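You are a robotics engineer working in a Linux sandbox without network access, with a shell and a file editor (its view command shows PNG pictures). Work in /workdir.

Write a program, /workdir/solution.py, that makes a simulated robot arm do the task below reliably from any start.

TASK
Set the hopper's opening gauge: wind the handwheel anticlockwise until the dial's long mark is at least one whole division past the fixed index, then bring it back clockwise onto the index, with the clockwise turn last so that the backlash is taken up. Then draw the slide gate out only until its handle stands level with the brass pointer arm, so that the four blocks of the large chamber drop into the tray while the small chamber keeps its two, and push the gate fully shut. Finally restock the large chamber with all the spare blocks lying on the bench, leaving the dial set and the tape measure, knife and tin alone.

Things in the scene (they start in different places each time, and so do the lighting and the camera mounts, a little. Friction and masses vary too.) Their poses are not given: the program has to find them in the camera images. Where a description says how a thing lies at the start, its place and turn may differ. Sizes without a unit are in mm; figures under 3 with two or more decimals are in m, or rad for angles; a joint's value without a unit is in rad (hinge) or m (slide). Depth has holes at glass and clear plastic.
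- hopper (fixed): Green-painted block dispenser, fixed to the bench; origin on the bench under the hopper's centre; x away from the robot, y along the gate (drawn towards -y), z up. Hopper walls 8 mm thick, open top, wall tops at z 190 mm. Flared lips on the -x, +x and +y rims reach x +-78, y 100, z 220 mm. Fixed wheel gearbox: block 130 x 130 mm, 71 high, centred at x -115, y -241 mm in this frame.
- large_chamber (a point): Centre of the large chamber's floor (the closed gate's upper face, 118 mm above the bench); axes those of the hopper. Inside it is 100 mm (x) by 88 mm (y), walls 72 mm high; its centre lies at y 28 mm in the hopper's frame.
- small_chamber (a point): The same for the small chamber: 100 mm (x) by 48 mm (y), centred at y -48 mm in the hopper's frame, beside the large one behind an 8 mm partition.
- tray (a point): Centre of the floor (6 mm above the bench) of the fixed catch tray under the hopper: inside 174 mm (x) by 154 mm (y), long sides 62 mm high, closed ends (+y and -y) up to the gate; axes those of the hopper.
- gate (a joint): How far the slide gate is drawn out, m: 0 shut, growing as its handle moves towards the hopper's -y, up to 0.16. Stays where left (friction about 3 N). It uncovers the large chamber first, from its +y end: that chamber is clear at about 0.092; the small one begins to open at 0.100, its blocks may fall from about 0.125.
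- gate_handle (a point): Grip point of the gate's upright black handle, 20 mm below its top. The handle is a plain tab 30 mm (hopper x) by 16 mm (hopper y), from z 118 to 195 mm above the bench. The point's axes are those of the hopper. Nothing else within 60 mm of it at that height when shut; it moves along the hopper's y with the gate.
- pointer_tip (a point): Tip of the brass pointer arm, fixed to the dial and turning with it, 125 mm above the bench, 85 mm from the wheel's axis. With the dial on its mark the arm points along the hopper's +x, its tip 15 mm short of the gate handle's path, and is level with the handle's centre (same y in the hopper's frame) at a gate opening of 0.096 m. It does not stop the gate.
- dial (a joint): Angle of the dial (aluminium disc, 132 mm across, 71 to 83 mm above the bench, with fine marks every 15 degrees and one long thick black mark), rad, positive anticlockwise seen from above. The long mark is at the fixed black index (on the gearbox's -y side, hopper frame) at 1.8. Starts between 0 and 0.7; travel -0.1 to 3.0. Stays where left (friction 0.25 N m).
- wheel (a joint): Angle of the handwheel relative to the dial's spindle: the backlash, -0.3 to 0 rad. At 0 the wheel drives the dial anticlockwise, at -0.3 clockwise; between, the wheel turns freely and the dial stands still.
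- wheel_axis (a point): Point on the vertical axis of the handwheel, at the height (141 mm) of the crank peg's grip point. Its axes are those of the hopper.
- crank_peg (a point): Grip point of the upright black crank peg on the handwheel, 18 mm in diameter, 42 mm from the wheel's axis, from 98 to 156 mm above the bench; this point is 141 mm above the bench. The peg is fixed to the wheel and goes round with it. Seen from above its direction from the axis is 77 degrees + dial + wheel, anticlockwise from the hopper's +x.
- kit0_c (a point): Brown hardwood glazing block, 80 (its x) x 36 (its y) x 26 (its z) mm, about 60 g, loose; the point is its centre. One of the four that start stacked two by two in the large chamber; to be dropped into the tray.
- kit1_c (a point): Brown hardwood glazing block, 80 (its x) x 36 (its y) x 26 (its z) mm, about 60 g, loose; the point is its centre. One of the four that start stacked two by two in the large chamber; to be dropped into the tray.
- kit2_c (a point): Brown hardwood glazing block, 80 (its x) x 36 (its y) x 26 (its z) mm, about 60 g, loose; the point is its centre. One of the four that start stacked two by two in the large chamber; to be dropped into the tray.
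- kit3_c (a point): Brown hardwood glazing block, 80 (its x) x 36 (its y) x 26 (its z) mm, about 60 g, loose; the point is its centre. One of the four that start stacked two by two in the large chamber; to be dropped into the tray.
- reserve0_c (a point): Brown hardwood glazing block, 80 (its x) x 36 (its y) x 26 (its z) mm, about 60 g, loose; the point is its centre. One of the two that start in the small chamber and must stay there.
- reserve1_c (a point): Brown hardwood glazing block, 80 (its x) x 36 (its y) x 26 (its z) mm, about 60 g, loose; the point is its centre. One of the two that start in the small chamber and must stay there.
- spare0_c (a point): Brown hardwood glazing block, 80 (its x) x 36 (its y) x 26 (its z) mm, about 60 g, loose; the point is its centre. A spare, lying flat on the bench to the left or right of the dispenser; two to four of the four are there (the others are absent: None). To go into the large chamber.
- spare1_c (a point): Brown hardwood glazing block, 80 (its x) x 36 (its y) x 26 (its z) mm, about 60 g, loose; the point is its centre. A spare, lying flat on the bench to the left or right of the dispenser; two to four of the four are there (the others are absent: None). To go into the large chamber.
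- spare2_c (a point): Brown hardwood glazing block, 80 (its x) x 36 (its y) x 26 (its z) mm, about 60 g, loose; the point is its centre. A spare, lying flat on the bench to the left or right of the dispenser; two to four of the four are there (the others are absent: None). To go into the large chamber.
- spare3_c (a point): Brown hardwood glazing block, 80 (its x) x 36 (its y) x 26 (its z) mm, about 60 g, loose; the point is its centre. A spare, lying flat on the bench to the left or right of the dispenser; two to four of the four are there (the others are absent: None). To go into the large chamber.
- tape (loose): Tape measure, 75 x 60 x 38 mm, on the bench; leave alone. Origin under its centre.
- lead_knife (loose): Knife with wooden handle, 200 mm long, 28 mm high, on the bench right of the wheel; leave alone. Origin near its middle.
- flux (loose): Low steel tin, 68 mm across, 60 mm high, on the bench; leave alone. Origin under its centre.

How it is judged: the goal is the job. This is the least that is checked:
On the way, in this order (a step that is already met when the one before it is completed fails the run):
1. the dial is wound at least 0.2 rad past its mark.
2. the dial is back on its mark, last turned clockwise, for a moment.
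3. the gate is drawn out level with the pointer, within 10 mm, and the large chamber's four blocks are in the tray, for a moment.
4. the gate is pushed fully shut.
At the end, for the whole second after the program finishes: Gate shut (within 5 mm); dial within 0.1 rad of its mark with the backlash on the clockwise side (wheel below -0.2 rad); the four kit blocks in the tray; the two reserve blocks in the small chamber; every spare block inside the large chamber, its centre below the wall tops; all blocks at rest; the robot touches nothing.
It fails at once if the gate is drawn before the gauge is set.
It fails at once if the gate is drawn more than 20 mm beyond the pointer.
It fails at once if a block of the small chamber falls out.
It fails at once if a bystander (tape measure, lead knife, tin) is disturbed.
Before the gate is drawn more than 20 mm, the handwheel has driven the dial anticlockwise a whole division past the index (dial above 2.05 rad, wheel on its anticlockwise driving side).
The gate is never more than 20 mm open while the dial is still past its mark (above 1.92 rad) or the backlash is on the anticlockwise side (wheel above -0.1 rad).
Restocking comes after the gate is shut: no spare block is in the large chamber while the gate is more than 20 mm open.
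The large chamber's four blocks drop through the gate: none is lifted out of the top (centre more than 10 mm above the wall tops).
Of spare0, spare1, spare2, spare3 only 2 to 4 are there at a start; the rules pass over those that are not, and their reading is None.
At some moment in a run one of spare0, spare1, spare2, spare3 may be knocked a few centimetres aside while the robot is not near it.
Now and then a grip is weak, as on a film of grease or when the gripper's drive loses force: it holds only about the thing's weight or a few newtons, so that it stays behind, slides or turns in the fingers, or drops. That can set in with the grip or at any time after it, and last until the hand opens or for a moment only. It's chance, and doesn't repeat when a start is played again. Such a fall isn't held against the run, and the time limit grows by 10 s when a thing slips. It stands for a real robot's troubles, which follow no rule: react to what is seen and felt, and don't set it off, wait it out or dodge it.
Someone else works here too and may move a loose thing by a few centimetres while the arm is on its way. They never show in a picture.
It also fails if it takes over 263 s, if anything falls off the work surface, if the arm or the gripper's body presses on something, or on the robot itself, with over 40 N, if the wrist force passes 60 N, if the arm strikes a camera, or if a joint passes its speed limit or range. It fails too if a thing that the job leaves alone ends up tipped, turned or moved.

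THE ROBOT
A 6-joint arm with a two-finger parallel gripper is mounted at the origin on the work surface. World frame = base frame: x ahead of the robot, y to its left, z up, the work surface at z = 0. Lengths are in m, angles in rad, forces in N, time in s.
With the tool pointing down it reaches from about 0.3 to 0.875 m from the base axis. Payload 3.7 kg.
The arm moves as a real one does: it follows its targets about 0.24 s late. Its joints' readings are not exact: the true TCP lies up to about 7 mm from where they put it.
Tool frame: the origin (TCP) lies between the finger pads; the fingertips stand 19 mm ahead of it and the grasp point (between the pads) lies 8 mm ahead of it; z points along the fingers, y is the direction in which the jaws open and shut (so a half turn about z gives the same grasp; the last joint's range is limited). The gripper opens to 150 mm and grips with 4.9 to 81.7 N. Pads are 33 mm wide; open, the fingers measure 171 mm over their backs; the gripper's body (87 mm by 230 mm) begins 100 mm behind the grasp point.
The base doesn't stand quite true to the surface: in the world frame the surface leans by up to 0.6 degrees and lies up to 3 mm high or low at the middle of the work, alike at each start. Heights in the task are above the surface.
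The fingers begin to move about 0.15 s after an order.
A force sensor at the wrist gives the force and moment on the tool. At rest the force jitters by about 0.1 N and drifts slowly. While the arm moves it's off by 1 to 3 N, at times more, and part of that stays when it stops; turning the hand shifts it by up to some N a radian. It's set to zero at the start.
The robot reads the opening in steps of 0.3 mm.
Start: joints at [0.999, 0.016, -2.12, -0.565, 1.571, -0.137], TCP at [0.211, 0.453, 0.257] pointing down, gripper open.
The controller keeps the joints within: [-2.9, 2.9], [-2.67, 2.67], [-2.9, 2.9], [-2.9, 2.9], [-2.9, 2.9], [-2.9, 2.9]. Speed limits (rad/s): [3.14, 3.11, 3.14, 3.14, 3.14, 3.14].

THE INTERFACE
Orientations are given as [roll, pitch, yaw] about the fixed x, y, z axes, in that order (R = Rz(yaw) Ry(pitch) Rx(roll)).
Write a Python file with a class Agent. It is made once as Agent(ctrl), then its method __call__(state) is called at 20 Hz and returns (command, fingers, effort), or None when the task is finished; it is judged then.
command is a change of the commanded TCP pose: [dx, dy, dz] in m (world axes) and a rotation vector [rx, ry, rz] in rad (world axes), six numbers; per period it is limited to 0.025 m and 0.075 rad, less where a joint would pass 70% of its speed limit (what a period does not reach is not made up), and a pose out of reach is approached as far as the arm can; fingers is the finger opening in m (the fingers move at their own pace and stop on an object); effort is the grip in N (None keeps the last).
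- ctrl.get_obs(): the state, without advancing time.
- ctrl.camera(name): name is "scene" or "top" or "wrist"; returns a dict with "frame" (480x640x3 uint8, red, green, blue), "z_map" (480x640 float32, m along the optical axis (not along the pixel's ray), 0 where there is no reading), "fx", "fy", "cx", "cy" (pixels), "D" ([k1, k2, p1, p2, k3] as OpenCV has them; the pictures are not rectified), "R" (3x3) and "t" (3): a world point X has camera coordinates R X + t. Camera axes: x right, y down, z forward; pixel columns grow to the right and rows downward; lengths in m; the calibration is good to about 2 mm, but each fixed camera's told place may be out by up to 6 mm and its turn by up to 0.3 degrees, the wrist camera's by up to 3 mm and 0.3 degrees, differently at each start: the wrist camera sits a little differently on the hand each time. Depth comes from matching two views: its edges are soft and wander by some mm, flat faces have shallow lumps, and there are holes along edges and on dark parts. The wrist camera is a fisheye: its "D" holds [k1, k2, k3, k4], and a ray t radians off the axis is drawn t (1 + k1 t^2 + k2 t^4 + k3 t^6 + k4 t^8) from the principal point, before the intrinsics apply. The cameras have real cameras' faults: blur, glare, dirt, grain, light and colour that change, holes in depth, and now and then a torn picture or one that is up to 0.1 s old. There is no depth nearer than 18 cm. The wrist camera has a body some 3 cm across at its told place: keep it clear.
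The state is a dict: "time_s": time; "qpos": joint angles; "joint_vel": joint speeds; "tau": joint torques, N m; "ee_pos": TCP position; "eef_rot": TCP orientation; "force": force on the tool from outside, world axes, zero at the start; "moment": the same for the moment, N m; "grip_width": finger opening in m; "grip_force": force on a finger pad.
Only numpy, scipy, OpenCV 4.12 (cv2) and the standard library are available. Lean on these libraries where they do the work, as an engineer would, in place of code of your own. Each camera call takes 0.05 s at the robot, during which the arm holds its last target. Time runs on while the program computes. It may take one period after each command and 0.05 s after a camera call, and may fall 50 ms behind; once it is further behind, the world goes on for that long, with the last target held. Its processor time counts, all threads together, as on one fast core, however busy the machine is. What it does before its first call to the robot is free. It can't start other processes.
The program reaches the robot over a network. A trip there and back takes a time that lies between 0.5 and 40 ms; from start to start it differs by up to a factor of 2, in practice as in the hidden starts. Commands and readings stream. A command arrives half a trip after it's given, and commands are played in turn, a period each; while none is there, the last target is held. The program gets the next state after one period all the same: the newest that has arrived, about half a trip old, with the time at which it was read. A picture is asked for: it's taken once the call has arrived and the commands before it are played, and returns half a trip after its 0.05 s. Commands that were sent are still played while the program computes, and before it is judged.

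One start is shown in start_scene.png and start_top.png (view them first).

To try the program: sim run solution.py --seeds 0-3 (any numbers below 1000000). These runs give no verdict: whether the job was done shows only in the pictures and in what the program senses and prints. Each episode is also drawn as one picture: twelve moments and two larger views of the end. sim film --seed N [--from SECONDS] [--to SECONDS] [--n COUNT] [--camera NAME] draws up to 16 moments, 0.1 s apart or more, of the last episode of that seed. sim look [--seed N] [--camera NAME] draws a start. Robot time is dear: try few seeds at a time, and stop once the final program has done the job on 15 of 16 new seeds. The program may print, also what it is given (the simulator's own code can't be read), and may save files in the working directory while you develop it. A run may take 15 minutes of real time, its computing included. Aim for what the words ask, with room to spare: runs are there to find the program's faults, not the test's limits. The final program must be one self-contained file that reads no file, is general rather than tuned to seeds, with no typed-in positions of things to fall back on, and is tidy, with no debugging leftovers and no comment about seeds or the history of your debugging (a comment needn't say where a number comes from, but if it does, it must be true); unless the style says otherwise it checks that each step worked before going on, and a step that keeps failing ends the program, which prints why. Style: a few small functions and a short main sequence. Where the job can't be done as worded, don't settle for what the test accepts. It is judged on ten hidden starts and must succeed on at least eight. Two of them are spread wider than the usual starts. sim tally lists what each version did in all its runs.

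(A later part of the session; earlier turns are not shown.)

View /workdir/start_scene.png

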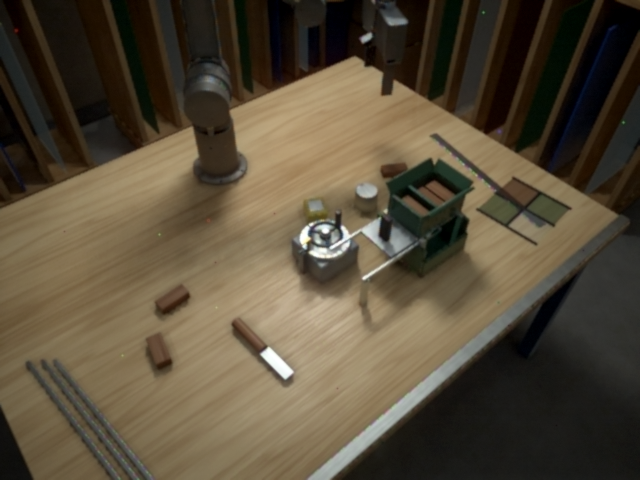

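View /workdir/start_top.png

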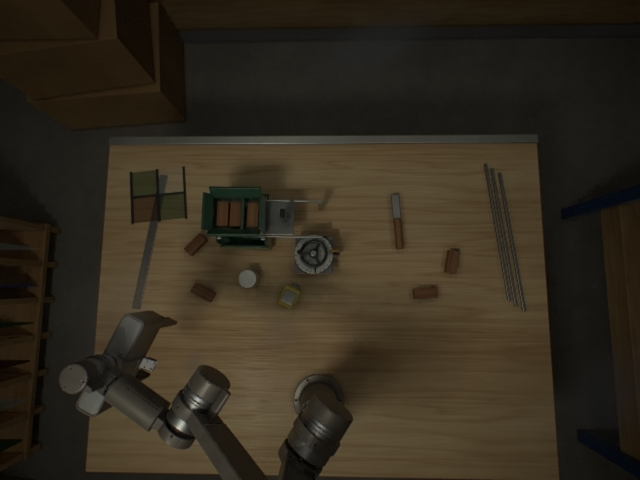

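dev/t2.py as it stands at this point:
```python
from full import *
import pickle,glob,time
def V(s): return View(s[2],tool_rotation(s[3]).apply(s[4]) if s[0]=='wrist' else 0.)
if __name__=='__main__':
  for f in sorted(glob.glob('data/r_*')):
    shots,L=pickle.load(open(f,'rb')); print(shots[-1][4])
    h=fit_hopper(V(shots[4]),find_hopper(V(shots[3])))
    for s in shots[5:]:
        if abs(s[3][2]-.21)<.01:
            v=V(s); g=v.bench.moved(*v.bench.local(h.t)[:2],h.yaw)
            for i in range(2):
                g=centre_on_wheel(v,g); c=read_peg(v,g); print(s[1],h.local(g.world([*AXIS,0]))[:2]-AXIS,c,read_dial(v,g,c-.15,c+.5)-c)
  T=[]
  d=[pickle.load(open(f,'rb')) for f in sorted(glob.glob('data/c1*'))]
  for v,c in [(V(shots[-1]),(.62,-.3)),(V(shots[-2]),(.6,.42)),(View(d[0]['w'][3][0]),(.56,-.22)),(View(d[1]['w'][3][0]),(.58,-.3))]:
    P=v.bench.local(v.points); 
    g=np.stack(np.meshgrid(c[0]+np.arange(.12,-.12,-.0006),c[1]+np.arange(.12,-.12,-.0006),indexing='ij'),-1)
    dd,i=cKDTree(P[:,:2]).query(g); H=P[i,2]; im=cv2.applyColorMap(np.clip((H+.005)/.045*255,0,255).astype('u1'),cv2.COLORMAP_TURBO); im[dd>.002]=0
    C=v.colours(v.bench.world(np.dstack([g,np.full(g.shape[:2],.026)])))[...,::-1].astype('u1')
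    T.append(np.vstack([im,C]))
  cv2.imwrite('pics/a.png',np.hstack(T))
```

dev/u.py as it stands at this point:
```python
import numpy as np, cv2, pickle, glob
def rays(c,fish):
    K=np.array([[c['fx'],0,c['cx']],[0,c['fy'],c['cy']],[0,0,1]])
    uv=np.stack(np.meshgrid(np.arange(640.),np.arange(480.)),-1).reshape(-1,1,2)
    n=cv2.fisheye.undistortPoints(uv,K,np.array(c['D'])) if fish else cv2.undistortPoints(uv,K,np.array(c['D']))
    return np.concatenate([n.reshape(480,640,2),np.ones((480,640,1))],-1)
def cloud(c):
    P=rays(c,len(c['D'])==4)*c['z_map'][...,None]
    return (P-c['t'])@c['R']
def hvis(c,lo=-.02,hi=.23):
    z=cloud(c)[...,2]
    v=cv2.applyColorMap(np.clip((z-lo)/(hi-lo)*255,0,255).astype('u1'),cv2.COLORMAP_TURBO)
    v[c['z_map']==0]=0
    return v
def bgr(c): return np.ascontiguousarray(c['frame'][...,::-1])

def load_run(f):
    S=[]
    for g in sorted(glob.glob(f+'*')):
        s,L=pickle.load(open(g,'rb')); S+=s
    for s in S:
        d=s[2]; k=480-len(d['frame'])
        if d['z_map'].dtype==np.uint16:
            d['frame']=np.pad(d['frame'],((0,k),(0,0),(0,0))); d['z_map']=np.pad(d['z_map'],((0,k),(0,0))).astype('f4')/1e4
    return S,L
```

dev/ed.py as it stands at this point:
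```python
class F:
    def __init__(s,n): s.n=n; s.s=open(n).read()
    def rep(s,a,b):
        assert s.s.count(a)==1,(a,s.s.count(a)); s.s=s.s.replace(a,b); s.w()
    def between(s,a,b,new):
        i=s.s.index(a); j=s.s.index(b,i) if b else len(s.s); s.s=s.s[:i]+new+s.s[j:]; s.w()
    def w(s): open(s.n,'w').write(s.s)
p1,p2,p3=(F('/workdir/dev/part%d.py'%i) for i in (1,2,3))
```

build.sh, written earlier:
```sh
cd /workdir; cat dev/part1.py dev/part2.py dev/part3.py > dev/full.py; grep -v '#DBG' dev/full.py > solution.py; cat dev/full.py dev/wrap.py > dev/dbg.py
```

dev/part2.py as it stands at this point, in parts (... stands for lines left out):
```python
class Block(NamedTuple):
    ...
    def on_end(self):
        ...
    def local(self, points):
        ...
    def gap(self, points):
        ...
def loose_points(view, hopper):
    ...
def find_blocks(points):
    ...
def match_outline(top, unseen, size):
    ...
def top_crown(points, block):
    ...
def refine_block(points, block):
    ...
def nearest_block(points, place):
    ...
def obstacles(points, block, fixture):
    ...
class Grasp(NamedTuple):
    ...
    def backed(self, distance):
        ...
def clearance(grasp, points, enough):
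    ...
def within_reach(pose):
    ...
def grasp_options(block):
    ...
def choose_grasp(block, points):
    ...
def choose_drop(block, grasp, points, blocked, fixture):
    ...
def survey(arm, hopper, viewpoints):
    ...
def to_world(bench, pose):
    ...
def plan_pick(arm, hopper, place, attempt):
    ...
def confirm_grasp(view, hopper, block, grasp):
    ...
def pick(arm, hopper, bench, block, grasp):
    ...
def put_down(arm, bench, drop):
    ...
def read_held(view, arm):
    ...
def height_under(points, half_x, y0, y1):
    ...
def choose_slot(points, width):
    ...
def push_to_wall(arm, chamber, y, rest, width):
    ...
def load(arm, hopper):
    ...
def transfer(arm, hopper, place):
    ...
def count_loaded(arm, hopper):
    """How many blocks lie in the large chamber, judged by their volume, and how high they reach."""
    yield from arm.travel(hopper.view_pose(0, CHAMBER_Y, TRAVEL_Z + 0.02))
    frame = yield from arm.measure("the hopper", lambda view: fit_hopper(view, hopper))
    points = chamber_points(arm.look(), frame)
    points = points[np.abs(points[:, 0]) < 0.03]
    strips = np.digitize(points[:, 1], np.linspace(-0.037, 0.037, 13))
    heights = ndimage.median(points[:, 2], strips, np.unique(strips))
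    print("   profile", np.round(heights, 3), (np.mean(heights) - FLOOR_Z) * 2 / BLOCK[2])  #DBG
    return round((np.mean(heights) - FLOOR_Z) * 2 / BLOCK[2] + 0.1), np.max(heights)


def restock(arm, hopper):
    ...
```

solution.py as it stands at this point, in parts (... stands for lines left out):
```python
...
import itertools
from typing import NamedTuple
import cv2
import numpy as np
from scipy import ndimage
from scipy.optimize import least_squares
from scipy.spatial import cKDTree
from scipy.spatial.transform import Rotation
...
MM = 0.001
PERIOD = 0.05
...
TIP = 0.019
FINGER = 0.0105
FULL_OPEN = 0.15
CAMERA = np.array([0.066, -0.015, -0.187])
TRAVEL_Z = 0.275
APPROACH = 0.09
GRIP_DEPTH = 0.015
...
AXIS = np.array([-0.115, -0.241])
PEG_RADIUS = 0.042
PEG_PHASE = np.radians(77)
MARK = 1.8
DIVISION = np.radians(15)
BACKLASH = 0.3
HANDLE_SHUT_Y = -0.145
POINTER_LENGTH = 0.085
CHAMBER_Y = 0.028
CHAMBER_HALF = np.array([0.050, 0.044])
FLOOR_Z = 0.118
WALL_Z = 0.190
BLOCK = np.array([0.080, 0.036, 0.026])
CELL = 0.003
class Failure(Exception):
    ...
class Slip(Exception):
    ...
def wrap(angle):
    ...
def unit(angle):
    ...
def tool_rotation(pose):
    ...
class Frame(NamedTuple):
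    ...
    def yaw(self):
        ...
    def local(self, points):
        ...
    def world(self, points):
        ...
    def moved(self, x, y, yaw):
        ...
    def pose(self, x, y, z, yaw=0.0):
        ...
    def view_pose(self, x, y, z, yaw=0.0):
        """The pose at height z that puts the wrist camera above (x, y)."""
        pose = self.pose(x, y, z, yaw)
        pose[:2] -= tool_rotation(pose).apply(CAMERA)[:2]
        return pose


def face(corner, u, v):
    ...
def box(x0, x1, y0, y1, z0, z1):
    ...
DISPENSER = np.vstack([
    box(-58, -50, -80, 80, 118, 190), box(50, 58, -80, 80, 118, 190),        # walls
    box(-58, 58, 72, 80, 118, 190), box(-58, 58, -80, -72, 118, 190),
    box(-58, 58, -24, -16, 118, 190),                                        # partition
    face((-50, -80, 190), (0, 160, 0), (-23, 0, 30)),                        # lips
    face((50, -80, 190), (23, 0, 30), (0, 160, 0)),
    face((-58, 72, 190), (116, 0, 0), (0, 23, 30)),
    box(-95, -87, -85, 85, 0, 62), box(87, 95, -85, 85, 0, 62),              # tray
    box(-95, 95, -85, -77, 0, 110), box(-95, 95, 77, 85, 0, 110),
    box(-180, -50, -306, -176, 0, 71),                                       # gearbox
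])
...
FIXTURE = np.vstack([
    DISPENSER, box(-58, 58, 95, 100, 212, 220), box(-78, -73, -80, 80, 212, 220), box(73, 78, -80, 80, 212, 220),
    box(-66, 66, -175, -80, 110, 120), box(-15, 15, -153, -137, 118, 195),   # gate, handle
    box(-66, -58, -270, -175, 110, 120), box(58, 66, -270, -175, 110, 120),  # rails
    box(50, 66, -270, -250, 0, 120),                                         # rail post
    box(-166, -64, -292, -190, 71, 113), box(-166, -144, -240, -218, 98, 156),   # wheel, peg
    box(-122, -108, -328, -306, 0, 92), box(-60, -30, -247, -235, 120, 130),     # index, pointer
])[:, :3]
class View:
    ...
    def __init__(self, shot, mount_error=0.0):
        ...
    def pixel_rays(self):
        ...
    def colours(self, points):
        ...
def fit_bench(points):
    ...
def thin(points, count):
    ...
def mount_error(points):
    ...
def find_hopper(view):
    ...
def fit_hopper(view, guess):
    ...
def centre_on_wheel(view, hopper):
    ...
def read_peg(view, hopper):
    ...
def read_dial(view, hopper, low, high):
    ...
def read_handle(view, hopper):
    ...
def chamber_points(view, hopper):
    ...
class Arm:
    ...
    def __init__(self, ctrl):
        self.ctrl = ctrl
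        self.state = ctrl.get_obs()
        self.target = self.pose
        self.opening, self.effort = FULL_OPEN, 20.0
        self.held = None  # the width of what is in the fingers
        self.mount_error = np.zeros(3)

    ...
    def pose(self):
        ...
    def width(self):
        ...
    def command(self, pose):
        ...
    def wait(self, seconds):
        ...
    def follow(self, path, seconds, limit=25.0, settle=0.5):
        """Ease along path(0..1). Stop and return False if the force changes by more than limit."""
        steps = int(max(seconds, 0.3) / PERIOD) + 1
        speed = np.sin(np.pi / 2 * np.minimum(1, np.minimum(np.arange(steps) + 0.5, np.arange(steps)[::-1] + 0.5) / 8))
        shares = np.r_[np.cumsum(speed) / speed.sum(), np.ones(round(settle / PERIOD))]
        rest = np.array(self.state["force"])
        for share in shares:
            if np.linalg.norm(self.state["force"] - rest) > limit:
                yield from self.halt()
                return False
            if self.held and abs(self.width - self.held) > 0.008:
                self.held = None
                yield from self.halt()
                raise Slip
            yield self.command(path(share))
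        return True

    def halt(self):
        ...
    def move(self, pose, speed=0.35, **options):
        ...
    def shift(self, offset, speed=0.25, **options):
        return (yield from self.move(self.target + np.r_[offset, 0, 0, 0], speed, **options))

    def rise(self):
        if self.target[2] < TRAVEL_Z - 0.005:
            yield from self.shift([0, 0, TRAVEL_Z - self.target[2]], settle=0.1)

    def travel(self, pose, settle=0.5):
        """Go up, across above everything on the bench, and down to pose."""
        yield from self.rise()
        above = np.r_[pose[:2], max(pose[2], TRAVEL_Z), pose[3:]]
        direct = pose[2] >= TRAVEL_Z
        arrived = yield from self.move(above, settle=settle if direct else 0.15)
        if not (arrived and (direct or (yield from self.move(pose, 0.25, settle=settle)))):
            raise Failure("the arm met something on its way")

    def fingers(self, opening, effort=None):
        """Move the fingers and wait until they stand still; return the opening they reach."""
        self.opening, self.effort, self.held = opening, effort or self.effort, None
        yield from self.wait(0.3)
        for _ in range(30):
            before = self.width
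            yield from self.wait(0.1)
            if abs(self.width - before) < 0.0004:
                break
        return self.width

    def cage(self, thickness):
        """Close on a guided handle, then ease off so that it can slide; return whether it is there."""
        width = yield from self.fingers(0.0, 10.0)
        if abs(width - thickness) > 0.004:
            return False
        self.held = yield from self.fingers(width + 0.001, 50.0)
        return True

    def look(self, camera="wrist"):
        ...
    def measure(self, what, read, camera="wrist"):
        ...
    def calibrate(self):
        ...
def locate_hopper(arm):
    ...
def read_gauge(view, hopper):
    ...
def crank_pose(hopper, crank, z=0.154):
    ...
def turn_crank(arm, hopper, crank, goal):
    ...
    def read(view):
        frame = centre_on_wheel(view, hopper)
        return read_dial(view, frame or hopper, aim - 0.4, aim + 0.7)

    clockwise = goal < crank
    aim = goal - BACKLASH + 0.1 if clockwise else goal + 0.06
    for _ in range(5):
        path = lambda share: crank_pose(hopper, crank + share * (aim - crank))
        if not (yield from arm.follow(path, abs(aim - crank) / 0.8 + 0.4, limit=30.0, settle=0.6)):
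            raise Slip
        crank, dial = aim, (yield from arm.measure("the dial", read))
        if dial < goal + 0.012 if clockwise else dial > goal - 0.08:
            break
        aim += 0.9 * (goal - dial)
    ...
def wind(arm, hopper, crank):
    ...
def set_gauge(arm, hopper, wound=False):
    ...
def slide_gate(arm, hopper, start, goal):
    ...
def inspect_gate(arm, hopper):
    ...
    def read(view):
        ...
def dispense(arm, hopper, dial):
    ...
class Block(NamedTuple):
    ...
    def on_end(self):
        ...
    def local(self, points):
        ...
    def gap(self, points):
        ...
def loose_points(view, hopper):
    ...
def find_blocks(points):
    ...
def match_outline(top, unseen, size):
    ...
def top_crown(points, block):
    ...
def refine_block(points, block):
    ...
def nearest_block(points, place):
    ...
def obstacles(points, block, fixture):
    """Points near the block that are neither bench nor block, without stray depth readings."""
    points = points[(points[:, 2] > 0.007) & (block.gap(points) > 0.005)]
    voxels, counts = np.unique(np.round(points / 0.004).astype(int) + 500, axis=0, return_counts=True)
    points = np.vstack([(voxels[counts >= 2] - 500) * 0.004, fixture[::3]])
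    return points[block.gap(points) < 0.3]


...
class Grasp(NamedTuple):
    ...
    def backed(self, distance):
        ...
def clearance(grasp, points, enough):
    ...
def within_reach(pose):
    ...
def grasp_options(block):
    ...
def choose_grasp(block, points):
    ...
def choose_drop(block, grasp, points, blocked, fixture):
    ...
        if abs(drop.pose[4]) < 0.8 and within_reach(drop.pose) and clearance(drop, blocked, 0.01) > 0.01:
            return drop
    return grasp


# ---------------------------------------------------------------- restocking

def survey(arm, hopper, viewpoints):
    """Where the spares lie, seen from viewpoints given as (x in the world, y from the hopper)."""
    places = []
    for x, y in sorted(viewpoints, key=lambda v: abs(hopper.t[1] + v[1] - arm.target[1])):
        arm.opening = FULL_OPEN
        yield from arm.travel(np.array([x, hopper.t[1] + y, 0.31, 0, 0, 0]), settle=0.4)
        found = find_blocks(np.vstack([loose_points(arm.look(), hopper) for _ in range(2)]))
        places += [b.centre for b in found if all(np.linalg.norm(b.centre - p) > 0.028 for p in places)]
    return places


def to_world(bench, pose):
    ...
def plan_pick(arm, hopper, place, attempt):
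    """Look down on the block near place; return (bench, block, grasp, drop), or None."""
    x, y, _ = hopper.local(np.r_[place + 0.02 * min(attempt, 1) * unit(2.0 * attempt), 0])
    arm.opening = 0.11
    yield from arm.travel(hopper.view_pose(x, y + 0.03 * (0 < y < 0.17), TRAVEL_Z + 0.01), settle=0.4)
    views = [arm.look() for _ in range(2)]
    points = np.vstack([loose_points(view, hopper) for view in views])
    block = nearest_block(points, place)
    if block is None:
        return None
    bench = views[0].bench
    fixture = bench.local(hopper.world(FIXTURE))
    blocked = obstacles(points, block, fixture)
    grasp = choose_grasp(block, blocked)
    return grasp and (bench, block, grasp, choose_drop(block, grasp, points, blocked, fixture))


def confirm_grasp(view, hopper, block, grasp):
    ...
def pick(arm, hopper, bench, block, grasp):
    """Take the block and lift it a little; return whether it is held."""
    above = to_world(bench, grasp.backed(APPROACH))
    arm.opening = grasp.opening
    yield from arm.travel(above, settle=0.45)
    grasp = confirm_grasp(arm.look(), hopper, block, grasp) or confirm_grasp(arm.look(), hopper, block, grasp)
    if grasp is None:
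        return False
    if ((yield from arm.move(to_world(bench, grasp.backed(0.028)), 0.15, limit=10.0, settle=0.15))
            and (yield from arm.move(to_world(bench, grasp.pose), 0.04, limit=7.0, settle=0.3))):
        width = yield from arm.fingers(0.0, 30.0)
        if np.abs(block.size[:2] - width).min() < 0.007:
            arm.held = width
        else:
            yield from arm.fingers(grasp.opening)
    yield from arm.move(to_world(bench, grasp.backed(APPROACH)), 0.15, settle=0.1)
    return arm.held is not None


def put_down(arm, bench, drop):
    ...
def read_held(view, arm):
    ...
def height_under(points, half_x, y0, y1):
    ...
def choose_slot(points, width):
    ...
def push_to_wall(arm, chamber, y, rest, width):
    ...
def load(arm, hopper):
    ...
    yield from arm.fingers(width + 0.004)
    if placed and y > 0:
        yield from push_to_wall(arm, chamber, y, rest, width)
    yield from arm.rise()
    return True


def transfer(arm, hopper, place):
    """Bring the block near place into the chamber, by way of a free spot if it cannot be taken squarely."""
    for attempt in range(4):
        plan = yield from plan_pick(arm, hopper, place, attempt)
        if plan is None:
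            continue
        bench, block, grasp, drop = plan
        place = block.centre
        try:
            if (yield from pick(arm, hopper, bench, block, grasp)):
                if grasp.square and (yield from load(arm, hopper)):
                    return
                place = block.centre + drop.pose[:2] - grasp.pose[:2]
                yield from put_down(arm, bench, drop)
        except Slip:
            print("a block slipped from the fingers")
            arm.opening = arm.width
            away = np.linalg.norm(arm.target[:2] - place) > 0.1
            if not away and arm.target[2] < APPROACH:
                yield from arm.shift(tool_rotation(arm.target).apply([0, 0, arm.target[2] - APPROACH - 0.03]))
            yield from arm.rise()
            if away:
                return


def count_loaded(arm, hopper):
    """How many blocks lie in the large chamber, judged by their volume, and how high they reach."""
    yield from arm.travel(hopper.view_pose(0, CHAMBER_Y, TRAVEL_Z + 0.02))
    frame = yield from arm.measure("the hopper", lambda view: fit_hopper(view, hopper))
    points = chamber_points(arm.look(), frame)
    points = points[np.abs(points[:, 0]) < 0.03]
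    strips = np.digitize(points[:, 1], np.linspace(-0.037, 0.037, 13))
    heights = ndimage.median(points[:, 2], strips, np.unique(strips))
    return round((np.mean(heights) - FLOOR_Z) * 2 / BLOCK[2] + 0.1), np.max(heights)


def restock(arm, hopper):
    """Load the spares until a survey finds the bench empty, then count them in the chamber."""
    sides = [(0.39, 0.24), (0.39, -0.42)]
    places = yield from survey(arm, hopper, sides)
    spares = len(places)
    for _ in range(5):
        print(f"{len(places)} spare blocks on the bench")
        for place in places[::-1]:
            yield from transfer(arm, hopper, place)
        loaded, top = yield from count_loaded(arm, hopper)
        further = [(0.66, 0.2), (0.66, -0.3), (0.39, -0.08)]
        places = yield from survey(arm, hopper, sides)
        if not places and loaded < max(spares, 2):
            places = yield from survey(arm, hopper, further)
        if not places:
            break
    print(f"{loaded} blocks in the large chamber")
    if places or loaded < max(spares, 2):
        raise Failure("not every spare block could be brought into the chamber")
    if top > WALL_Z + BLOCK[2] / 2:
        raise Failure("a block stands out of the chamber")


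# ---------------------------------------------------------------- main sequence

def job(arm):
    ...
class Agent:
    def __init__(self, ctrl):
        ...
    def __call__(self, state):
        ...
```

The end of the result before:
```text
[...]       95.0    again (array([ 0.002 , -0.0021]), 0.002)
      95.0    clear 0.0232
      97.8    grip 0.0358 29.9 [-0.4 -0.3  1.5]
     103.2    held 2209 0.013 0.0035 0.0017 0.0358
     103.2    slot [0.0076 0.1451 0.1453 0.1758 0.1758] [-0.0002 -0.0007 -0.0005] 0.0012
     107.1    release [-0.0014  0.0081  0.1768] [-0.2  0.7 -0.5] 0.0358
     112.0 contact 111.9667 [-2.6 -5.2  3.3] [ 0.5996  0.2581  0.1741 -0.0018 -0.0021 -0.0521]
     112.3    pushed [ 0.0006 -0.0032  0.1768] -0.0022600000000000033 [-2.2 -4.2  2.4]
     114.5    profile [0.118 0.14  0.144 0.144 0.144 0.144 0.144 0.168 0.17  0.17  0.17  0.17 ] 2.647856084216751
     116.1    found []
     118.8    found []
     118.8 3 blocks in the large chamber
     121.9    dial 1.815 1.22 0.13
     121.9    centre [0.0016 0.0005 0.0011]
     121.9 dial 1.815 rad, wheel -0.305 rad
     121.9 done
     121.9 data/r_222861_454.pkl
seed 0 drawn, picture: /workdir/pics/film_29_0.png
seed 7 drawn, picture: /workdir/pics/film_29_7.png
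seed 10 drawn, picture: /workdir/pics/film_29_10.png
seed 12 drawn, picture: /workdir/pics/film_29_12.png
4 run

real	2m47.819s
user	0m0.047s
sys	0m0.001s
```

```bash
cd /workdir; cat > dev/t4.py <<'E'
from t2 import *
from u import load_run
import full; full.print=lambda *a:None
T=[]
for f in ['data/r_222867_451.pkl','data/r_222843_455.pkl','data/r_222860_456.pkl']:
    S,L=load_run(f); h=fit_hopper(V(S[4]),find_hopper(V(S[3])))
    k=[i for i,s in enumerate(S) if 19<s[1]<23][0]; row=[]
    for s in (S[k-1],S[k]):
        v=V(s); g=centre_on_wheel(v,h)
        G=np.stack(np.meshgrid(np.arange(.09,-.09,-.0003),np.arange(.09,-.09,-.0003),indexing='ij'),-1)+AXIS
        im=v.colours(g.world(np.dstack([G,np.full(G.shape[:2],.083)])))[...,::-1]; im=(im*110/im.mean()).clip(0,255).astype('u1').copy()
        cv2.circle(im,(300,300),220,(0,0,255)); im[300,::4]=(0,255,0); im[::4,300]=(0,255,0); row.append(im)
    T.append(np.vstack(row))
cv2.imwrite('pics/a.png',np.hstack(T))
T=[]
for f,t in [('data/r_222843_455.pkl',93.5),('data/r_222861_454.pkl',76.3),('data/r_222843_455.pkl',54.4),('data/r_222860_456.pkl',52.7)]:
    S,L=load_run(f); h=fit_hopper(V(S[4]),find_hopper(V(S[3])))
    s=min(S,key=lambda s:abs(s[1]-t)); v=V(s); P=loose_points(v,h); b=nearest_block(P,s[3][:2]); O=obstacles(P,b,h.world(FIXTURE))
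    im=np.zeros((450,450,3),'u1')
    for Q,r in((P,0),(O,2)):
        q=(b.local(Q)*2500+225).astype(int); c=cv2.applyColorMap(np.clip(Q[:,2]/.04*255,0,255).astype('u1')[:,None],cv2.COLORMAP_TURBO)[:,0]
        for a,cc in zip(q,c): cv2.circle(im,tuple(map(int,a)),r+1,tuple(map(int,cc)),-1)
    cv2.rectangle(im,(125,180),(325,270),(255,255,255)); T.append(im)
cv2.imwrite('pics/b.png',np.hstack(T))
E
python3 dev/t4.py
```

View /workdir/pics/a.png

View /workdir/pics/b.png

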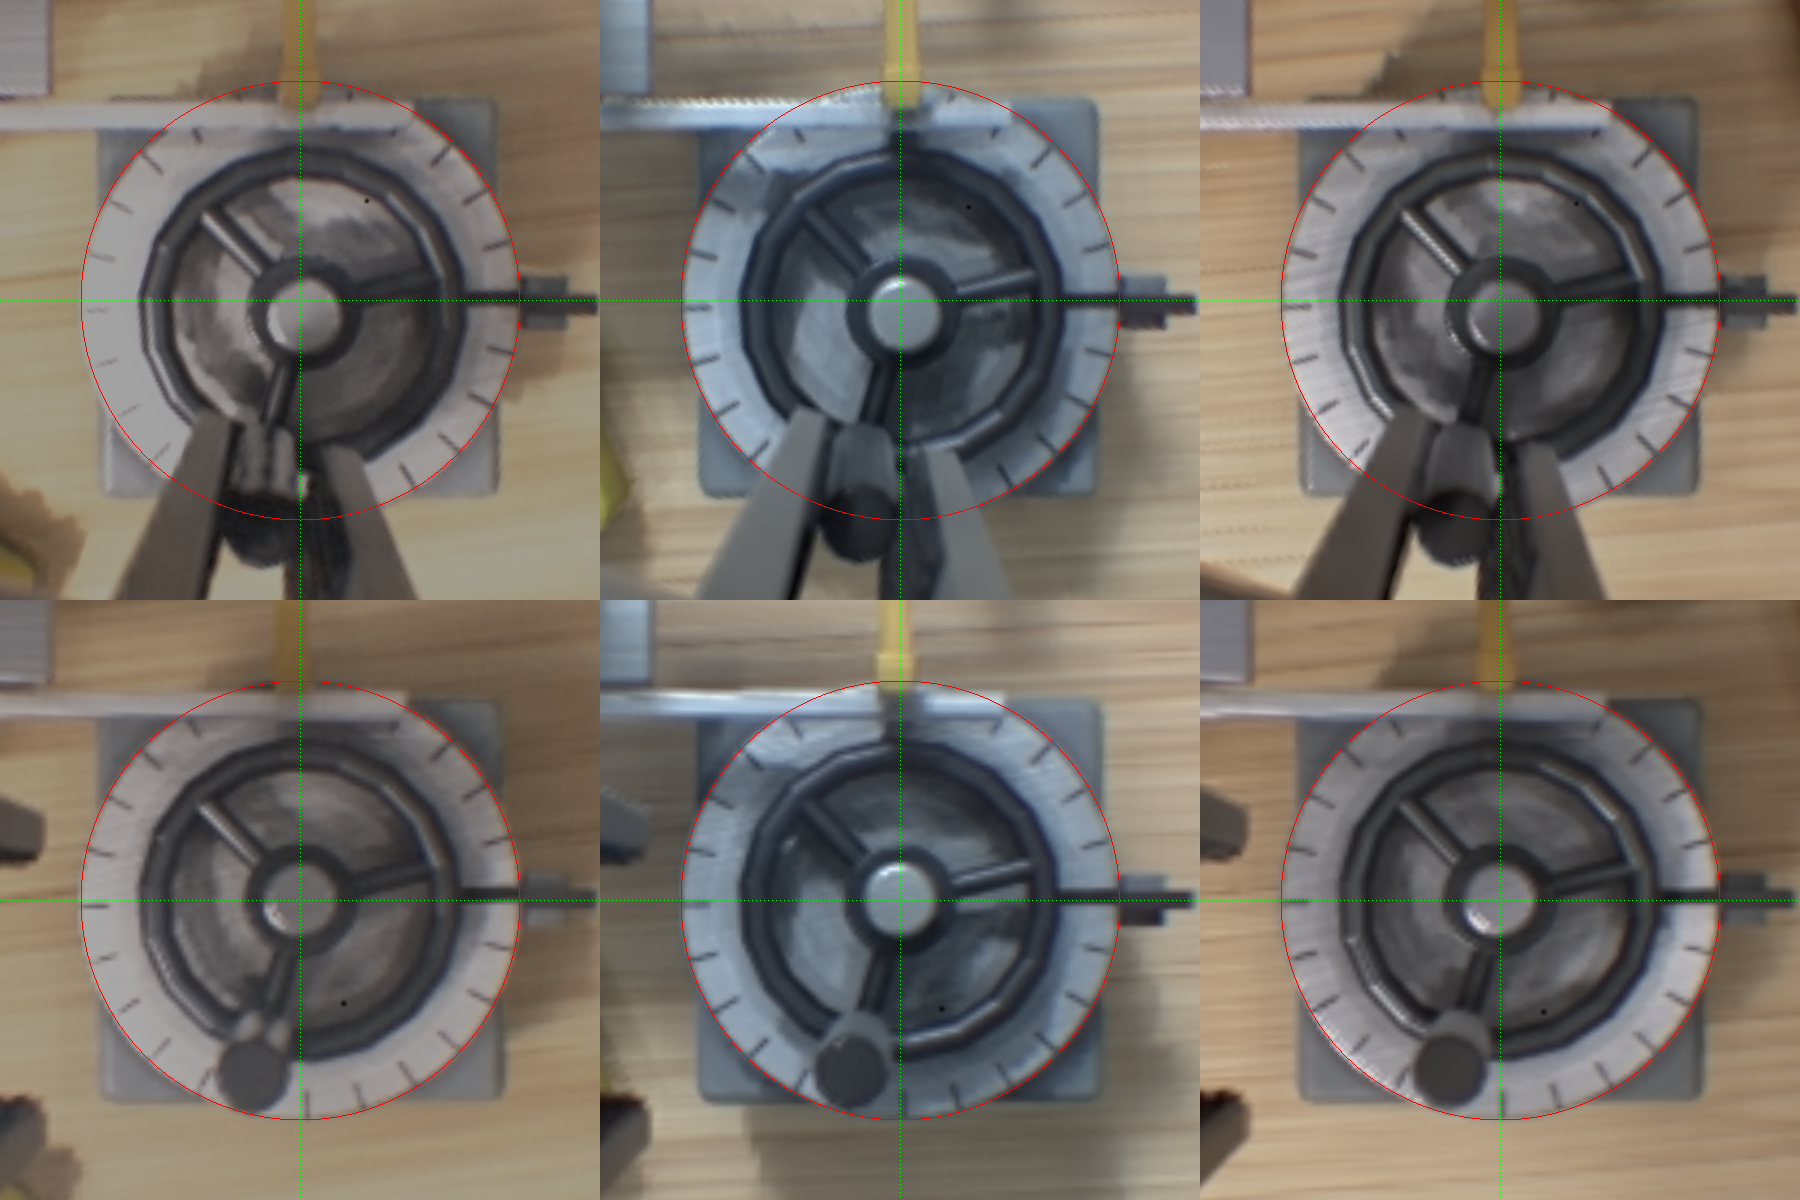

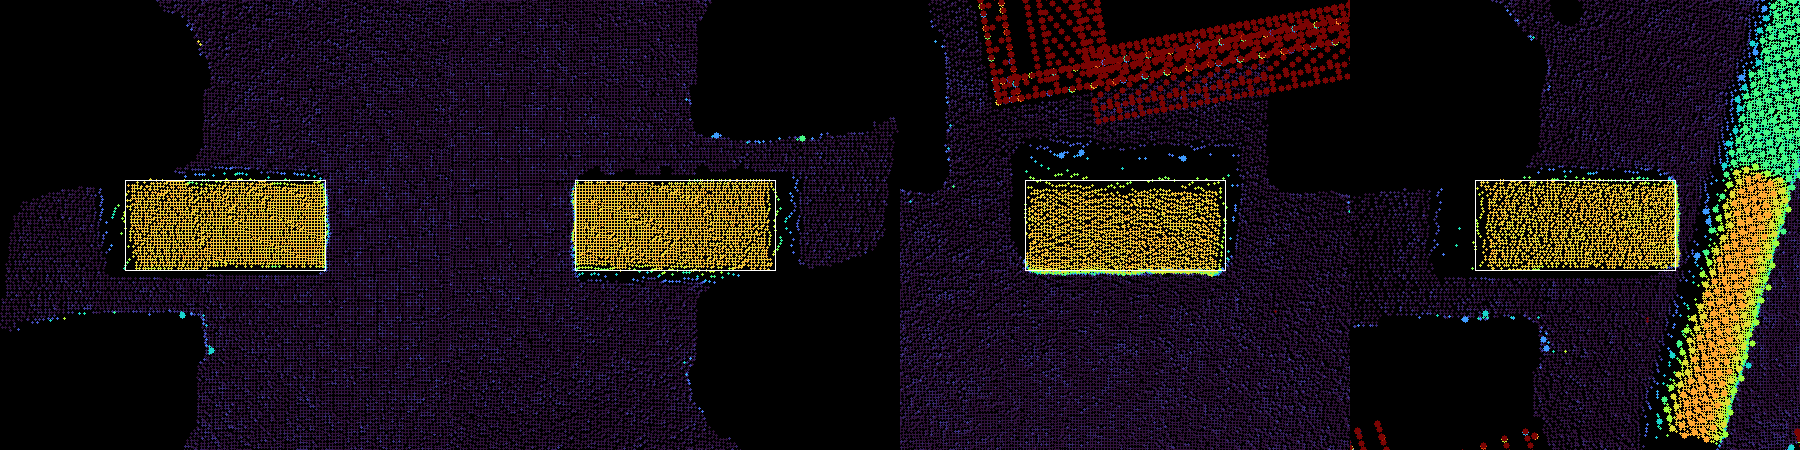

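```bash
cd /workdir/dev; python3 - <<'E'
from ed import *
p1.rep("        pose[:2] -= tool_rotation(pose).apply(CAMERA)[:2]\n","        pose[:2] -= tool_rotation(pose).apply(CAMERA)[:2]\n        pose[:2] *= np.clip(np.hypot(*pose[:2]), 0.32, 0.82) / np.hypot(*pose[:2])\n")
p1.rep("that puts the wrist camera above (x, y).","that puts the wrist camera above (x, y), as far as the arm reaches.")
p1.rep("self.held = None  # the width of what is in the fingers","self.held = None  # while something is in the fingers: the least and greatest opening that keep it")
p1.rep("if self.held and abs(self.width - self.held) > 0.008:","if self.held and not self.held[0] < self.width < self.held[1]:")
p1.rep("        self.held = yield from self.fingers(width + 0.001, 50.0)\n","        yield from self.fingers(width + 0.001, 50.0)\n        self.held = (0.0, width + 0.008)\n")
p1.between("    def travel(","    def fingers",'''    def swing(self, pose, settle):
        """Move to pose on an arc about the base, which keeps the hand within reach."""
        polar = lambda p: np.r_[np.hypot(p[0], p[1]), np.arctan2(p[1], p[0]), p[2:]]
        start, change = polar(self.target), polar(pose) - polar(self.target)
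        length = np.linalg.norm(change[:3] * [1, start[0] + change[0] / 2, 1])
        seconds = max(length / 0.38, np.linalg.norm(change[3:] - [0, 0, change[1]]) / 1.3) + 0.3

        def path(share):
            radius, bearing, *rest = start + share * change
            return np.r_[radius * unit(bearing), rest]

        return (yield from self.follow(path, seconds, settle=settle))

    def travel(self, pose, settle=0.5):
        """Go up, across above everything on the bench, and down to pose."""
        yield from self.rise()
        direct = pose[2] >= TRAVEL_Z - 0.005
        above = pose if direct else np.r_[pose[:2], TRAVEL_Z, pose[3:]]
        arrived = yield from self.swing(above, settle if direct else 0.15)
        if not (arrived and (direct or (yield from self.move(pose, 0.25, settle=settle)))):
            raise Failure("the arm met something on its way")
        if settle >= 0.4 and self.off_target():
            yield from self.wait(0.4)
            if self.off_target():  # the controller cut a command short, and does not make that up
                print("resync", np.round(self.pose - self.target, 4))  #DBG
                self.target = self.target + wrap(self.pose - self.target)
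                yield from self.move(pose, 0.1, settle=settle)

    def off_target(self):
        error = wrap(self.pose - self.target)
        return np.linalg.norm(error[:3]) > 0.005 or np.linalg.norm(error[3:]) > 0.025

''')
p1.rep('''        if dial < goal + 0.012 if clockwise else dial > goal - 0.08:
            break
        aim += 0.9 * (goal - dial)''','''        if dial < goal + 0.004 if clockwise else dial > goal - 0.08:
            break
        aim += goal - dial - 0.006 * clockwise''')
p2.between("    voxels, counts = np.unique","    return points[block.gap(points) < 0.3]",'''    points = np.unique(np.round(points / 0.004), axis=0) * 0.004
    solid = cKDTree(points).query_ball_point(points, 0.0075, return_length=True) >= 7
    points = np.vstack([points[solid], fixture[::3]])
''')
p2.rep("            arm.held = width\n","            arm.held = (0.015, FULL_OPEN)\n")
p2.between("def survey","        found = find_blocks",'''def survey(arm, hopper):
    """Where the spares lie, seen from near the base and from either side of the dispenser."""
    poses = [np.r_[0.36 * unit(bearing), 0.31, 0, 0, bearing] for bearing in (0.9, 0.0, -0.85)]
    poses = [hopper.view_pose(-0.03, 0.22, 0.31), *poses, hopper.view_pose(-0.05, -0.43, 0.31)]
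    places = []
    arm.opening = FULL_OPEN
    for pose in poses if hopper.local(arm.target[:3])[1] > -0.1 else poses[::-1]:
        yield from arm.travel(pose, settle=0.4)
''')
p2.between("def transfer","def count_loaded",'''def transfer(arm, hopper, place):
    """Bring the block near place into the chamber, by way of a free spot if it cannot be taken squarely.

    Return whether a block was there at all."""
    there = False
    for attempt in range(5):
        bench, block, grasp, drop = yield from plan_pick(arm, hopper, place, attempt)
        there = there or block is not None
        if grasp is None and attempt >= 2:
            break
        if grasp is None:
            continue
        place = block.centre
        try:
            if (yield from pick(arm, hopper, bench, block, grasp)):
                if grasp.square and (yield from load(arm, hopper)):
                    break
                place = block.centre + drop.pose[:2] - grasp.pose[:2]
                yield from put_down(arm, bench, drop)
        except Slip:
            print("a block slipped from the fingers")
            if arm.target[2] < APPROACH:
                yield from arm.shift(tool_rotation(arm.target).apply([0, 0, arm.target[2] - APPROACH - 0.03]))
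            yield from arm.rise()
            if np.linalg.norm(arm.target[:2] - place) > 0.12:
                break
    return there


''')
p2.rep("return (bench, block, grasp, drop), or None.","return (bench, block, grasp, drop), with None for what is not found.")
p2.rep('''    block = nearest_block(points, place)
    if block is None:
        print("   no block")  #DBG
        return None
    bench = views[0].bench
''','''    bench, block = views[0].bench, nearest_block(points, place)
    if block is None:
        print("   no block")  #DBG
        return bench, None, None, None
''')
p2.rep("    return grasp and (bench, block, grasp, choose_drop(block, grasp, points, blocked, fixture))","    return bench, block, grasp, grasp and choose_drop(block, grasp, points, blocked, fixture)")
p2.rep('''    print("   profile", np.round(heights, 3), (np.mean(heights) - FLOOR_Z) * 2 / BLOCK[2])  #DBG
    return round((np.mean(heights) - FLOOR_Z) * 2 / BLOCK[2] + 0.1), np.max(heights)''','''    print("   profile", np.round(heights, 3), (np.mean(heights) - FLOOR_Z) * 0.08 / (BLOCK[1] * BLOCK[2]))  #DBG
    return round((np.mean(heights) - FLOOR_Z) * 0.08 / (BLOCK[1] * BLOCK[2])), np.max(heights)''')
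p2.between("def restock","",'''def restock(arm, hopper):
    """Load the spares until a survey finds the bench empty, then count them in the chamber."""
    spares = 0
    for _ in range(6):
        places = yield from survey(arm, hopper)
        print(f"{len(places)} spare blocks seen on the bench")
        if not places:
            break
        met = 0
        for place in places[::-1]:
            met += yield from transfer(arm, hopper, place)
        spares = max(spares, met)
    else:
        raise Failure("a spare block cannot be brought into the chamber")
    loaded, top = yield from count_loaded(arm, hopper)
    print(f"{loaded} blocks in the large chamber")
    if loaded < max(spares, 2):
        raise Failure("a spare block is neither on the bench nor in the chamber")
    if top > WALL_Z + BLOCK[2] / 2:
        raise Failure("a block stands out of the chamber")
''')
E
cd ..; sh dev/build.sh; python3 -c "import sys;sys.path.insert(0,'dev');import full"; rm data/r_222[01]*; time sim run dev/dbg.py --seeds 5,6,14,17 > log1.txt; grep -v -E "centre|   dial|again|release|held" log1.txt
```

```text
seed 5: ran (106.18 s, 0.16 s of it while the program computed)
  peaks (forces smoothed over 0.04 s; joint_speed as a share of its limit): {'wrist_N': 16.46, 'joint_speed': 0.4}; upsets: ['spare3 knocked at 54.2 s']
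  printed:
       5.6 dial 0.482 rad, wheel -0.120 rad
      19.9 dial 1.815 rad, wheel -0.300 rad
      31.4 gate 0.0935 1027 0 [0.051 0.058 0.079]
      39.5 contact 39.5167 [ -2.7 -11.9   2.8] [ 0.612   0.0644  0.1783 -0.0086 -0.0016 -0.0229]
      42.4 gate -0.0013 2394 0 [0.116 0.117 0.119]
      43.8    found [(array([ 0.393, -0.38 ]), 0.026), (array([0.466, 0.468]), 0.026)]
      45.6    found [(array([0.468, 0.469]), 0.026)]
      47.3    found [(array([ 0.396, -0.378]), 0.026), (array([0.468, 0.469]), 0.026)]
      49.0    found [(array([ 0.398, -0.378]), 0.026)]
      50.6    found [(array([0.469, 0.47 ]), 0.026)]
      50.6 2 spare blocks seen on the bench
      53.5    grasp [0.467 0.469 0.03  0.    0.    0.806] (np.float64(0.06), True) 0.0461
      56.1    clear 0.0436
      59.0    grip 0.0358 30.0 [-0.4 -0.6  1. ]
      62.5    slot [0.0075 0.1181 0.1183 0.1509 0.1509] [-0.0001  0.0003 -0.0005] -0.0014
      71.5 contact 71.5333 [-2.4 -5.8  2.3] [ 0.6155  0.2337  0.1476 -0.0023 -0.0022 -0.0218]
      71.9    pushed [ 0.0006 -0.0037  0.1499] -0.002558000000000003 [-1.2 -5.3  2.1]
      75.8    grasp [ 0.413 -0.419  0.03   0.     0.    -0.135] (np.float64(0.06), True) 0.089
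      78.0    clear 0.089
      80.8    grip 0.0358 30.0 [0.6 0.  1.6]
      85.6    slot [-0.0126  0.1183  0.1438  0.1517  0.1658] [-0.0002  0.0003 -0.0005] -0.0019
      92.0    found []
      93.8    found []
      95.5    found []
      97.2    found []
      98.7    found []
      98.7 0 spare blocks seen on the bench
     100.9    profile [0.125 0.142 0.143 0.143 0.143 0.143 0.142 0.142 0.143 0.143 0.143 0.143] 1.990270819685246
     100.9 2 blocks in the large chamber
     104.0 resync [ 0.0003  0.0004  0.0009  0.0001 -0.002   0.0323]
     104.8 dial 1.816 rad, wheel -0.300 rad
     104.8 done
     104.8 data/r_223098_85.pkl
seed 6: ran (173.78 s, 0.51 s of it while the program computed)
  peaks (forces smoothed over 0.04 s; joint_speed as a share of its limit): {'wrist_N': 17.26, 'joint_speed': 0.4}; upsets: ['spare0 knocked at 19.1 s']
  printed:
       5.6 dial 0.318 rad, wheel -0.175 rad
      20.1 dial 1.820 rad, wheel -0.310 rad
      31.6 gate 0.0938 1447 0 [0.038 0.068 0.105]
      39.7 contact 39.7 [  0.  -12.6   1.5] [ 0.643   0.0601  0.177  -0.009  -0.0019  0.009 ]
      42.5 gate 0.0004 2401 0 [0.117 0.118 0.12 ]
      44.0    found [(array([0.457, 0.45 ]), 0.026), (array([ 0.561, -0.353]), 0.026), (array([ 0.521, -0.381]), 0.026), (array([0.518, 0.372]), 0.026)]
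      45.9    found [(array([0.46 , 0.451]), 0.026), (array([0.522, 0.374]), 0.026)]
      47.6    found [(array([0.459, 0.457]), 0.026), (array([ 0.563, -0.349]), 0.026), (array([ 0.519, -0.379]), 0.026), (array([0.52 , 0.378]), 0.026)]
      49.4    found [(array([ 0.563, -0.343]), 0.026), (array([ 0.522, -0.377]), 0.026)]
      51.1    found [(array([0.458, 0.458]), 0.026), (array([ 0.559, -0.347]), 0.026), (array([ 0.516, -0.379]), 0.026), (array([0.518, 0.381]), 0.026)]
      51.1 4 spare blocks seen on the bench
      53.8    grasp [0.52  0.372 0.03  0.    0.    1.347] (np.float64(0.06), True) 0.0046
      56.8    clear 0.0033
      59.7    grip 0.0358 29.9 [-0.6  0.1  1.1]
      60.7 a block slipped from the fingers
      64.6    grasp [0.518 0.372 0.03  0.    0.    1.346] (np.float64(0.06), True) 0.0046
      67.7    clear 0.0039
      70.5    grip 0.0358 30.0 [-0.8  0.   1.4]
      74.6    slot [0.0076 0.1192 0.1193 0.1495 0.1495] [ 0.0001 -0.001  -0.0004] 0.0015
      83.6 contact 83.625 [-1.4 -5.7  2.8] [ 0.641   0.2291  0.1475 -0.0024 -0.002   0.0353]
      84.0    pushed [ 0.0006 -0.0037  0.1509] -0.0022600000000000033 [ 2.  -6.   0.7]
      87.7    grasp [ 0.516 -0.378  0.03   0.     0.     1.347] (np.float64(0.09), False) 0.0044
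      90.8    clear 0.0038
      93.5    grip 0.0805 29.7 [-0.8  1.   1.4]
     104.5    grasp [ 0.487 -0.42   0.03   0.     0.    -0.24 ] (np.float64(0.06), True) 0.0315
     106.8    clear 0.0301
     109.7    grip 0.0358 30.0 [ 0.3 -0.8  1.4]
     114.4    slot [-0.0126  0.1193  0.1451  0.1501  0.1671] [-0.0001 -0.0011 -0.0005] 0.001
     121.9    grasp [ 0.559 -0.345  0.03   0.     0.    -0.351] (np.float64(0.046), True) 0.0083
     124.3    clear 0.0144
     127.0    grip 0.0361 29.9 [ 0.1 -0.7  1.4]
     131.4    slot [0.0075 0.1453 0.1455 0.1758 0.1758] [-0.     -0.0011 -0.0004] 0.0013
     140.2 contact 140.1583 [-2.2 -6.   2.2] [ 0.641   0.2292  0.1736 -0.0029 -0.002   0.0345]
     140.5    pushed [ 0.0006 -0.0035  0.177 ] -0.002558000000000003 [ 1.7 -5.6  0.6]
     143.3    grasp [0.459 0.45  0.03  0.    0.    0.755] (np.float64(0.06), True) 0.0547
     145.9    clear 0.0533
     148.7    grip 0.0358 29.9 [-0.3 -0.   1.1]
     152.7    slot [-0.0126  0.1455  0.1714  0.1758  0.1934] [ 0.     -0.001  -0.0005] 0.0015
     158.7    found []
     160.5    found []
     162.6    found []
     164.7    found []
     166.3    found []
     166.3 0 spare blocks seen on the bench
     168.5    profile [0.13  0.17  0.171 0.171 0.171 0.171 0.171 0.17  0.171 0.171 0.171 0.171] 4.202003410156028
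     168.5 4 blocks in the large chamber
     171.6 resync [ 0.0003  0.0004  0.0009  0.     -0.002   0.0545]
     172.4 dial 1.819 rad, wheel -0.305 rad
     172.4 done
     172.4 data/r_223202_86.pkl
seed 14: ran (150.14 s, 0.42 s of it while the program computed)
  peaks (forces smoothed over 0.04 s; joint_speed as a share of its limit): {'wrist_N': 21.59, 'joint_speed': 0.41}; upsets: ['spare3 knocked at 46.0 s']
  printed:
       5.9 dial 0.224 rad, wheel -0.160 rad
      20.6 dial 1.818 rad, wheel -0.300 rad
      31.9 gate 0.0941 1234 0 [0.018 0.077 0.079]
      39.8 contact 39.7917 [ 7.9 -9.2 -7.9] [ 0.5868 -0.1325  0.1777 -0.0029 -0.0016  0.163 ]
      42.6 gate -0.0011 2390 0 [0.116 0.118 0.119]
      44.1    found [(array([0.366, 0.307]), 0.026), (array([0.475, 0.309]), 0.026), (array([ 0.516, -0.483]), 0.026)]
      45.6    found [(array([0.368, 0.306]), 0.026), (array([0.476, 0.308]), 0.026)]
      47.4    found [(array([0.367, 0.309]), 0.026), (array([ 0.486, -0.451]), 0.026), (array([ 0.53 , -0.375]), 0.026), (array([0.476, 0.311]), 0.026)]
      49.2    found [(array([ 0.53 , -0.377]), 0.026), (array([ 0.488, -0.449]), 0.026)]
      50.9    found [(array([0.366, 0.307]), 0.026), (array([ 0.484, -0.449]), 0.026), (array([ 0.527, -0.377]), 0.026)]
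      50.9 5 spare blocks seen on the bench
      52.0    grasp [ 0.527 -0.378  0.03   0.     0.     1.259] (np.float64(0.06), True) 0.0116
      54.8    clear 0.0133
      57.6    grip 0.0358 30.0 [-0.5  0.2  1.2]
      61.8    slot [0.0076 0.1186 0.1187 0.1509 0.1509] [-0.0003 -0.0001 -0.0006] 0.0026
      70.9 contact 70.8667 [ 1.  -7.2 -1. ] [ 0.5591  0.0348  0.148  -0.0035 -0.0016  0.1657]
      71.2    pushed [ 0.0004 -0.0034  0.1509] -0.0022600000000000033 [-0.4 -5.  -0.5]
      74.6    grasp [ 0.486 -0.449  0.03   0.     0.    -0.559] (np.float64(0.06), True) 0.0275
      77.2    clear 0.0272
      80.0    grip 0.0358 30.0 [-0.5  0.3  1.2]
      84.1    slot [-0.0126  0.1188  0.1444  0.151   0.1664] [-0.0002 -0.     -0.0006] 0.0021
      91.4    no block
      92.4    no block
      93.3    no block
      96.5    grasp [0.476 0.308 0.03  0.    0.    1.541] (np.float64(0.06), True) 0.042
      99.6    clear 0.0469
     102.4    grip 0.0358 30.0 [-0.2 -0.6  1. ]
     106.5 resync [ 0.0002  0.0007  0.0006 -0.0001 -0.0014  0.0486]
     107.4    slot [0.0076 0.1447 0.1447 0.1765 0.1765] [-0.0004  0.     -0.0006] 0.0037
     116.2 contact 116.2167 [ 0.8 -6.1 -0. ] [ 5.587e-01  3.470e-02  1.734e-01 -3.000e-03 -3.000e-04  1.660e-01]
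     116.6    pushed [ 0.     -0.0034  0.176 ] -0.0022600000000000033 [-0.1 -4.4 -0.6]
     119.4    grasp [ 0.367  0.307  0.03   0.     0.    -1.423] (np.float64(0.06), True) 0.0765
     122.6    clear 0.0788
     125.5    grip 0.0358 30.0 [-0.6 -0.6  1.6]
     130.1    slot [-0.0126  0.1448  0.1707  0.1758  0.1927] [-0.0002 -0.0001 -0.0006] 0.0033
     136.1    found []
     137.6    found []
     139.3    found []
     140.9    found []
     142.7    found []
     142.7 0 spare blocks seen on the bench
     144.8    profile [0.169 0.17  0.17  0.17  0.17  0.17  0.145 0.168 0.17  0.17  0.17  0.17 ] 4.2252547711939705
     144.8 4 blocks in the large chamber
     147.8 resync [ 1.00e-04 -3.00e-04  3.00e-04 -1.00e-04 -7.00e-04  1.29e-01]
     148.8 dial 1.815 rad, wheel -0.290 rad
     148.8 done
     148.8 data/r_223163_89.pkl
seed 17: ran (174.02 s, 0.48 s of it while the program computed)
  peaks (forces smoothed over 0.04 s; joint_speed as a share of its limit): {'wrist_N': 17.81, 'joint_speed': 0.41}; upsets: ['spare2 knocked at 38.8 s']
  printed:
       5.8 dial 0.173 rad, wheel -0.285 rad
      22.0 dial 1.823 rad, wheel -0.320 rad
      33.4 gate 0.0947 1295 0 [0.041 0.072 0.105]
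      41.5 contact 41.4667 [ 5.2 -8.8 -6.6] [ 0.6697  0.0031  0.1769 -0.0045 -0.0016  0.0057]
      44.3 gate -0.0007 2356 0 [0.117 0.118 0.12 ]
      45.8    found [(array([ 0.412, -0.507]), 0.026), (array([0.477, 0.487]), 0.026), (array([0.602, 0.315]), 0.026), (array([ 0.642, -0.266]), 0.026)]
      47.6    found [(array([0.48 , 0.488]), 0.026), (array([0.607, 0.316]), 0.026)]
      49.5    found [(array([ 0.411, -0.499]), 0.026), (array([0.478, 0.492]), 0.026), (array([0.605, 0.319]), 0.026), (array([ 0.645, -0.266]), 0.026)]
      51.3    found [(array([ 0.415, -0.496]), 0.026), (array([ 0.646, -0.261]), 0.026)]
      53.1    found [(array([0.477, 0.492]), 0.026), (array([ 0.643, -0.263]), 0.026)]
      53.1 4 spare blocks seen on the bench
      54.1    grasp [ 0.642 -0.264  0.03   0.     0.     1.328] (np.float64(0.06), True) 0.0256
      57.1    clear 0.0264
      59.9    grip 0.0358 30.0 [-0.   0.2  0.8]
      64.3    slot [0.0076 0.1195 0.1194 0.1502 0.1502] [-0.0007 -0.0005 -0.0001] 0.0003
      73.4 contact 73.4417 [-1.8 -5.7  2.1] [ 0.6681  0.1725  0.1476 -0.0022 -0.0019  0.0069]
      73.8    pushed [ 0.0004 -0.0026  0.1512] -0.0022600000000000033 [-0.5 -4.4  1.6]
      76.3    grasp [0.603 0.318 0.031 0.    0.262 1.412] (np.float64(0.06), False) 0.0329
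      79.5    clear 0.0317
      82.3    grip 0.0358 30.0 [-0.6  0.2  0.9]
      83.3 a block slipped from the fingers
      87.3    grasp [0.604 0.318 0.031 0.    0.262 1.424] (np.float64(0.06), False) 0.033
      90.4    clear 0.0317
      93.2    grip 0.0361 29.8 [-0.4 -0.1  0.5]
     104.1    grasp [0.557 0.392 0.03  0.    0.    1.403] (np.float64(0.06), True) 0.0381
     107.2    clear 0.0421
     110.0    grip 0.0358 30.0 [-0.1 -0.2  0.9]
     114.1 resync [ 0.0002  0.0006  0.0007 -0.0002 -0.0017  0.1053]
     115.0    slot [-0.0126  0.1196  0.1453  0.1536  0.1673] [-0.0005 -0.0006 -0.0001] 0.0015
     121.9    grasp [ 0.477  0.485  0.03   0.     0.    -0.285] (np.float64(0.06), True) 0.089
     124.1    clear 0.0925
     126.9    grip 0.0358 29.9 [ 0.6 -0.3  0.7]
     130.8    slot [0.0076 0.1454 0.1455 0.175  0.175 ] [-0.0006 -0.0007 -0.0001] 0.0001
     139.8    pushed [ 1.000e-04 -2.300e-03  1.765e-01] -0.0022600000000000033 [-0.5 -3.9  1.3]
     143.8    grasp [ 0.414 -0.495  0.03   0.     0.     0.142] (np.float64(0.06), True) 0.0818
     146.0    clear 0.0819
     148.8    grip 0.0361 29.8 [0.4 0.2 0.6]
     153.6    slot [-0.0125  0.1457  0.1717  0.1753  0.1937] [-0.0005 -0.0007 -0.0001] 0.0006
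     159.6    found []
     161.4    found []
     163.1    found []
     164.8    found []
     166.5    found []
     166.5 0 spare blocks seen on the bench
     168.7    profile [0.169 0.171 0.171 0.171 0.171 0.171 0.17  0.169 0.171 0.171 0.171 0.171] 4.485006953365821
     168.7 4 blocks in the large chamber
     171.8 resync [ 0.0001 -0.0002  0.0002  0.0002 -0.0002  0.0318]
     172.7 dial 1.813 rad, wheel -0.305 rad
     172.7 done
     172.7 data/r_223204_90.pkl
seed 5 drawn, picture: /workdir/pics/film_33_5.png
seed 6 drawn, picture: /workdir/pics/film_33_6.png
seed 14 drawn, picture: /workdir/pics/film_33_14.png
seed 17 drawn, picture: /workdir/pics/film_33_17.png
4 run

real	4m4.059s
user	0m0.049s
sys	0m0.008s
```

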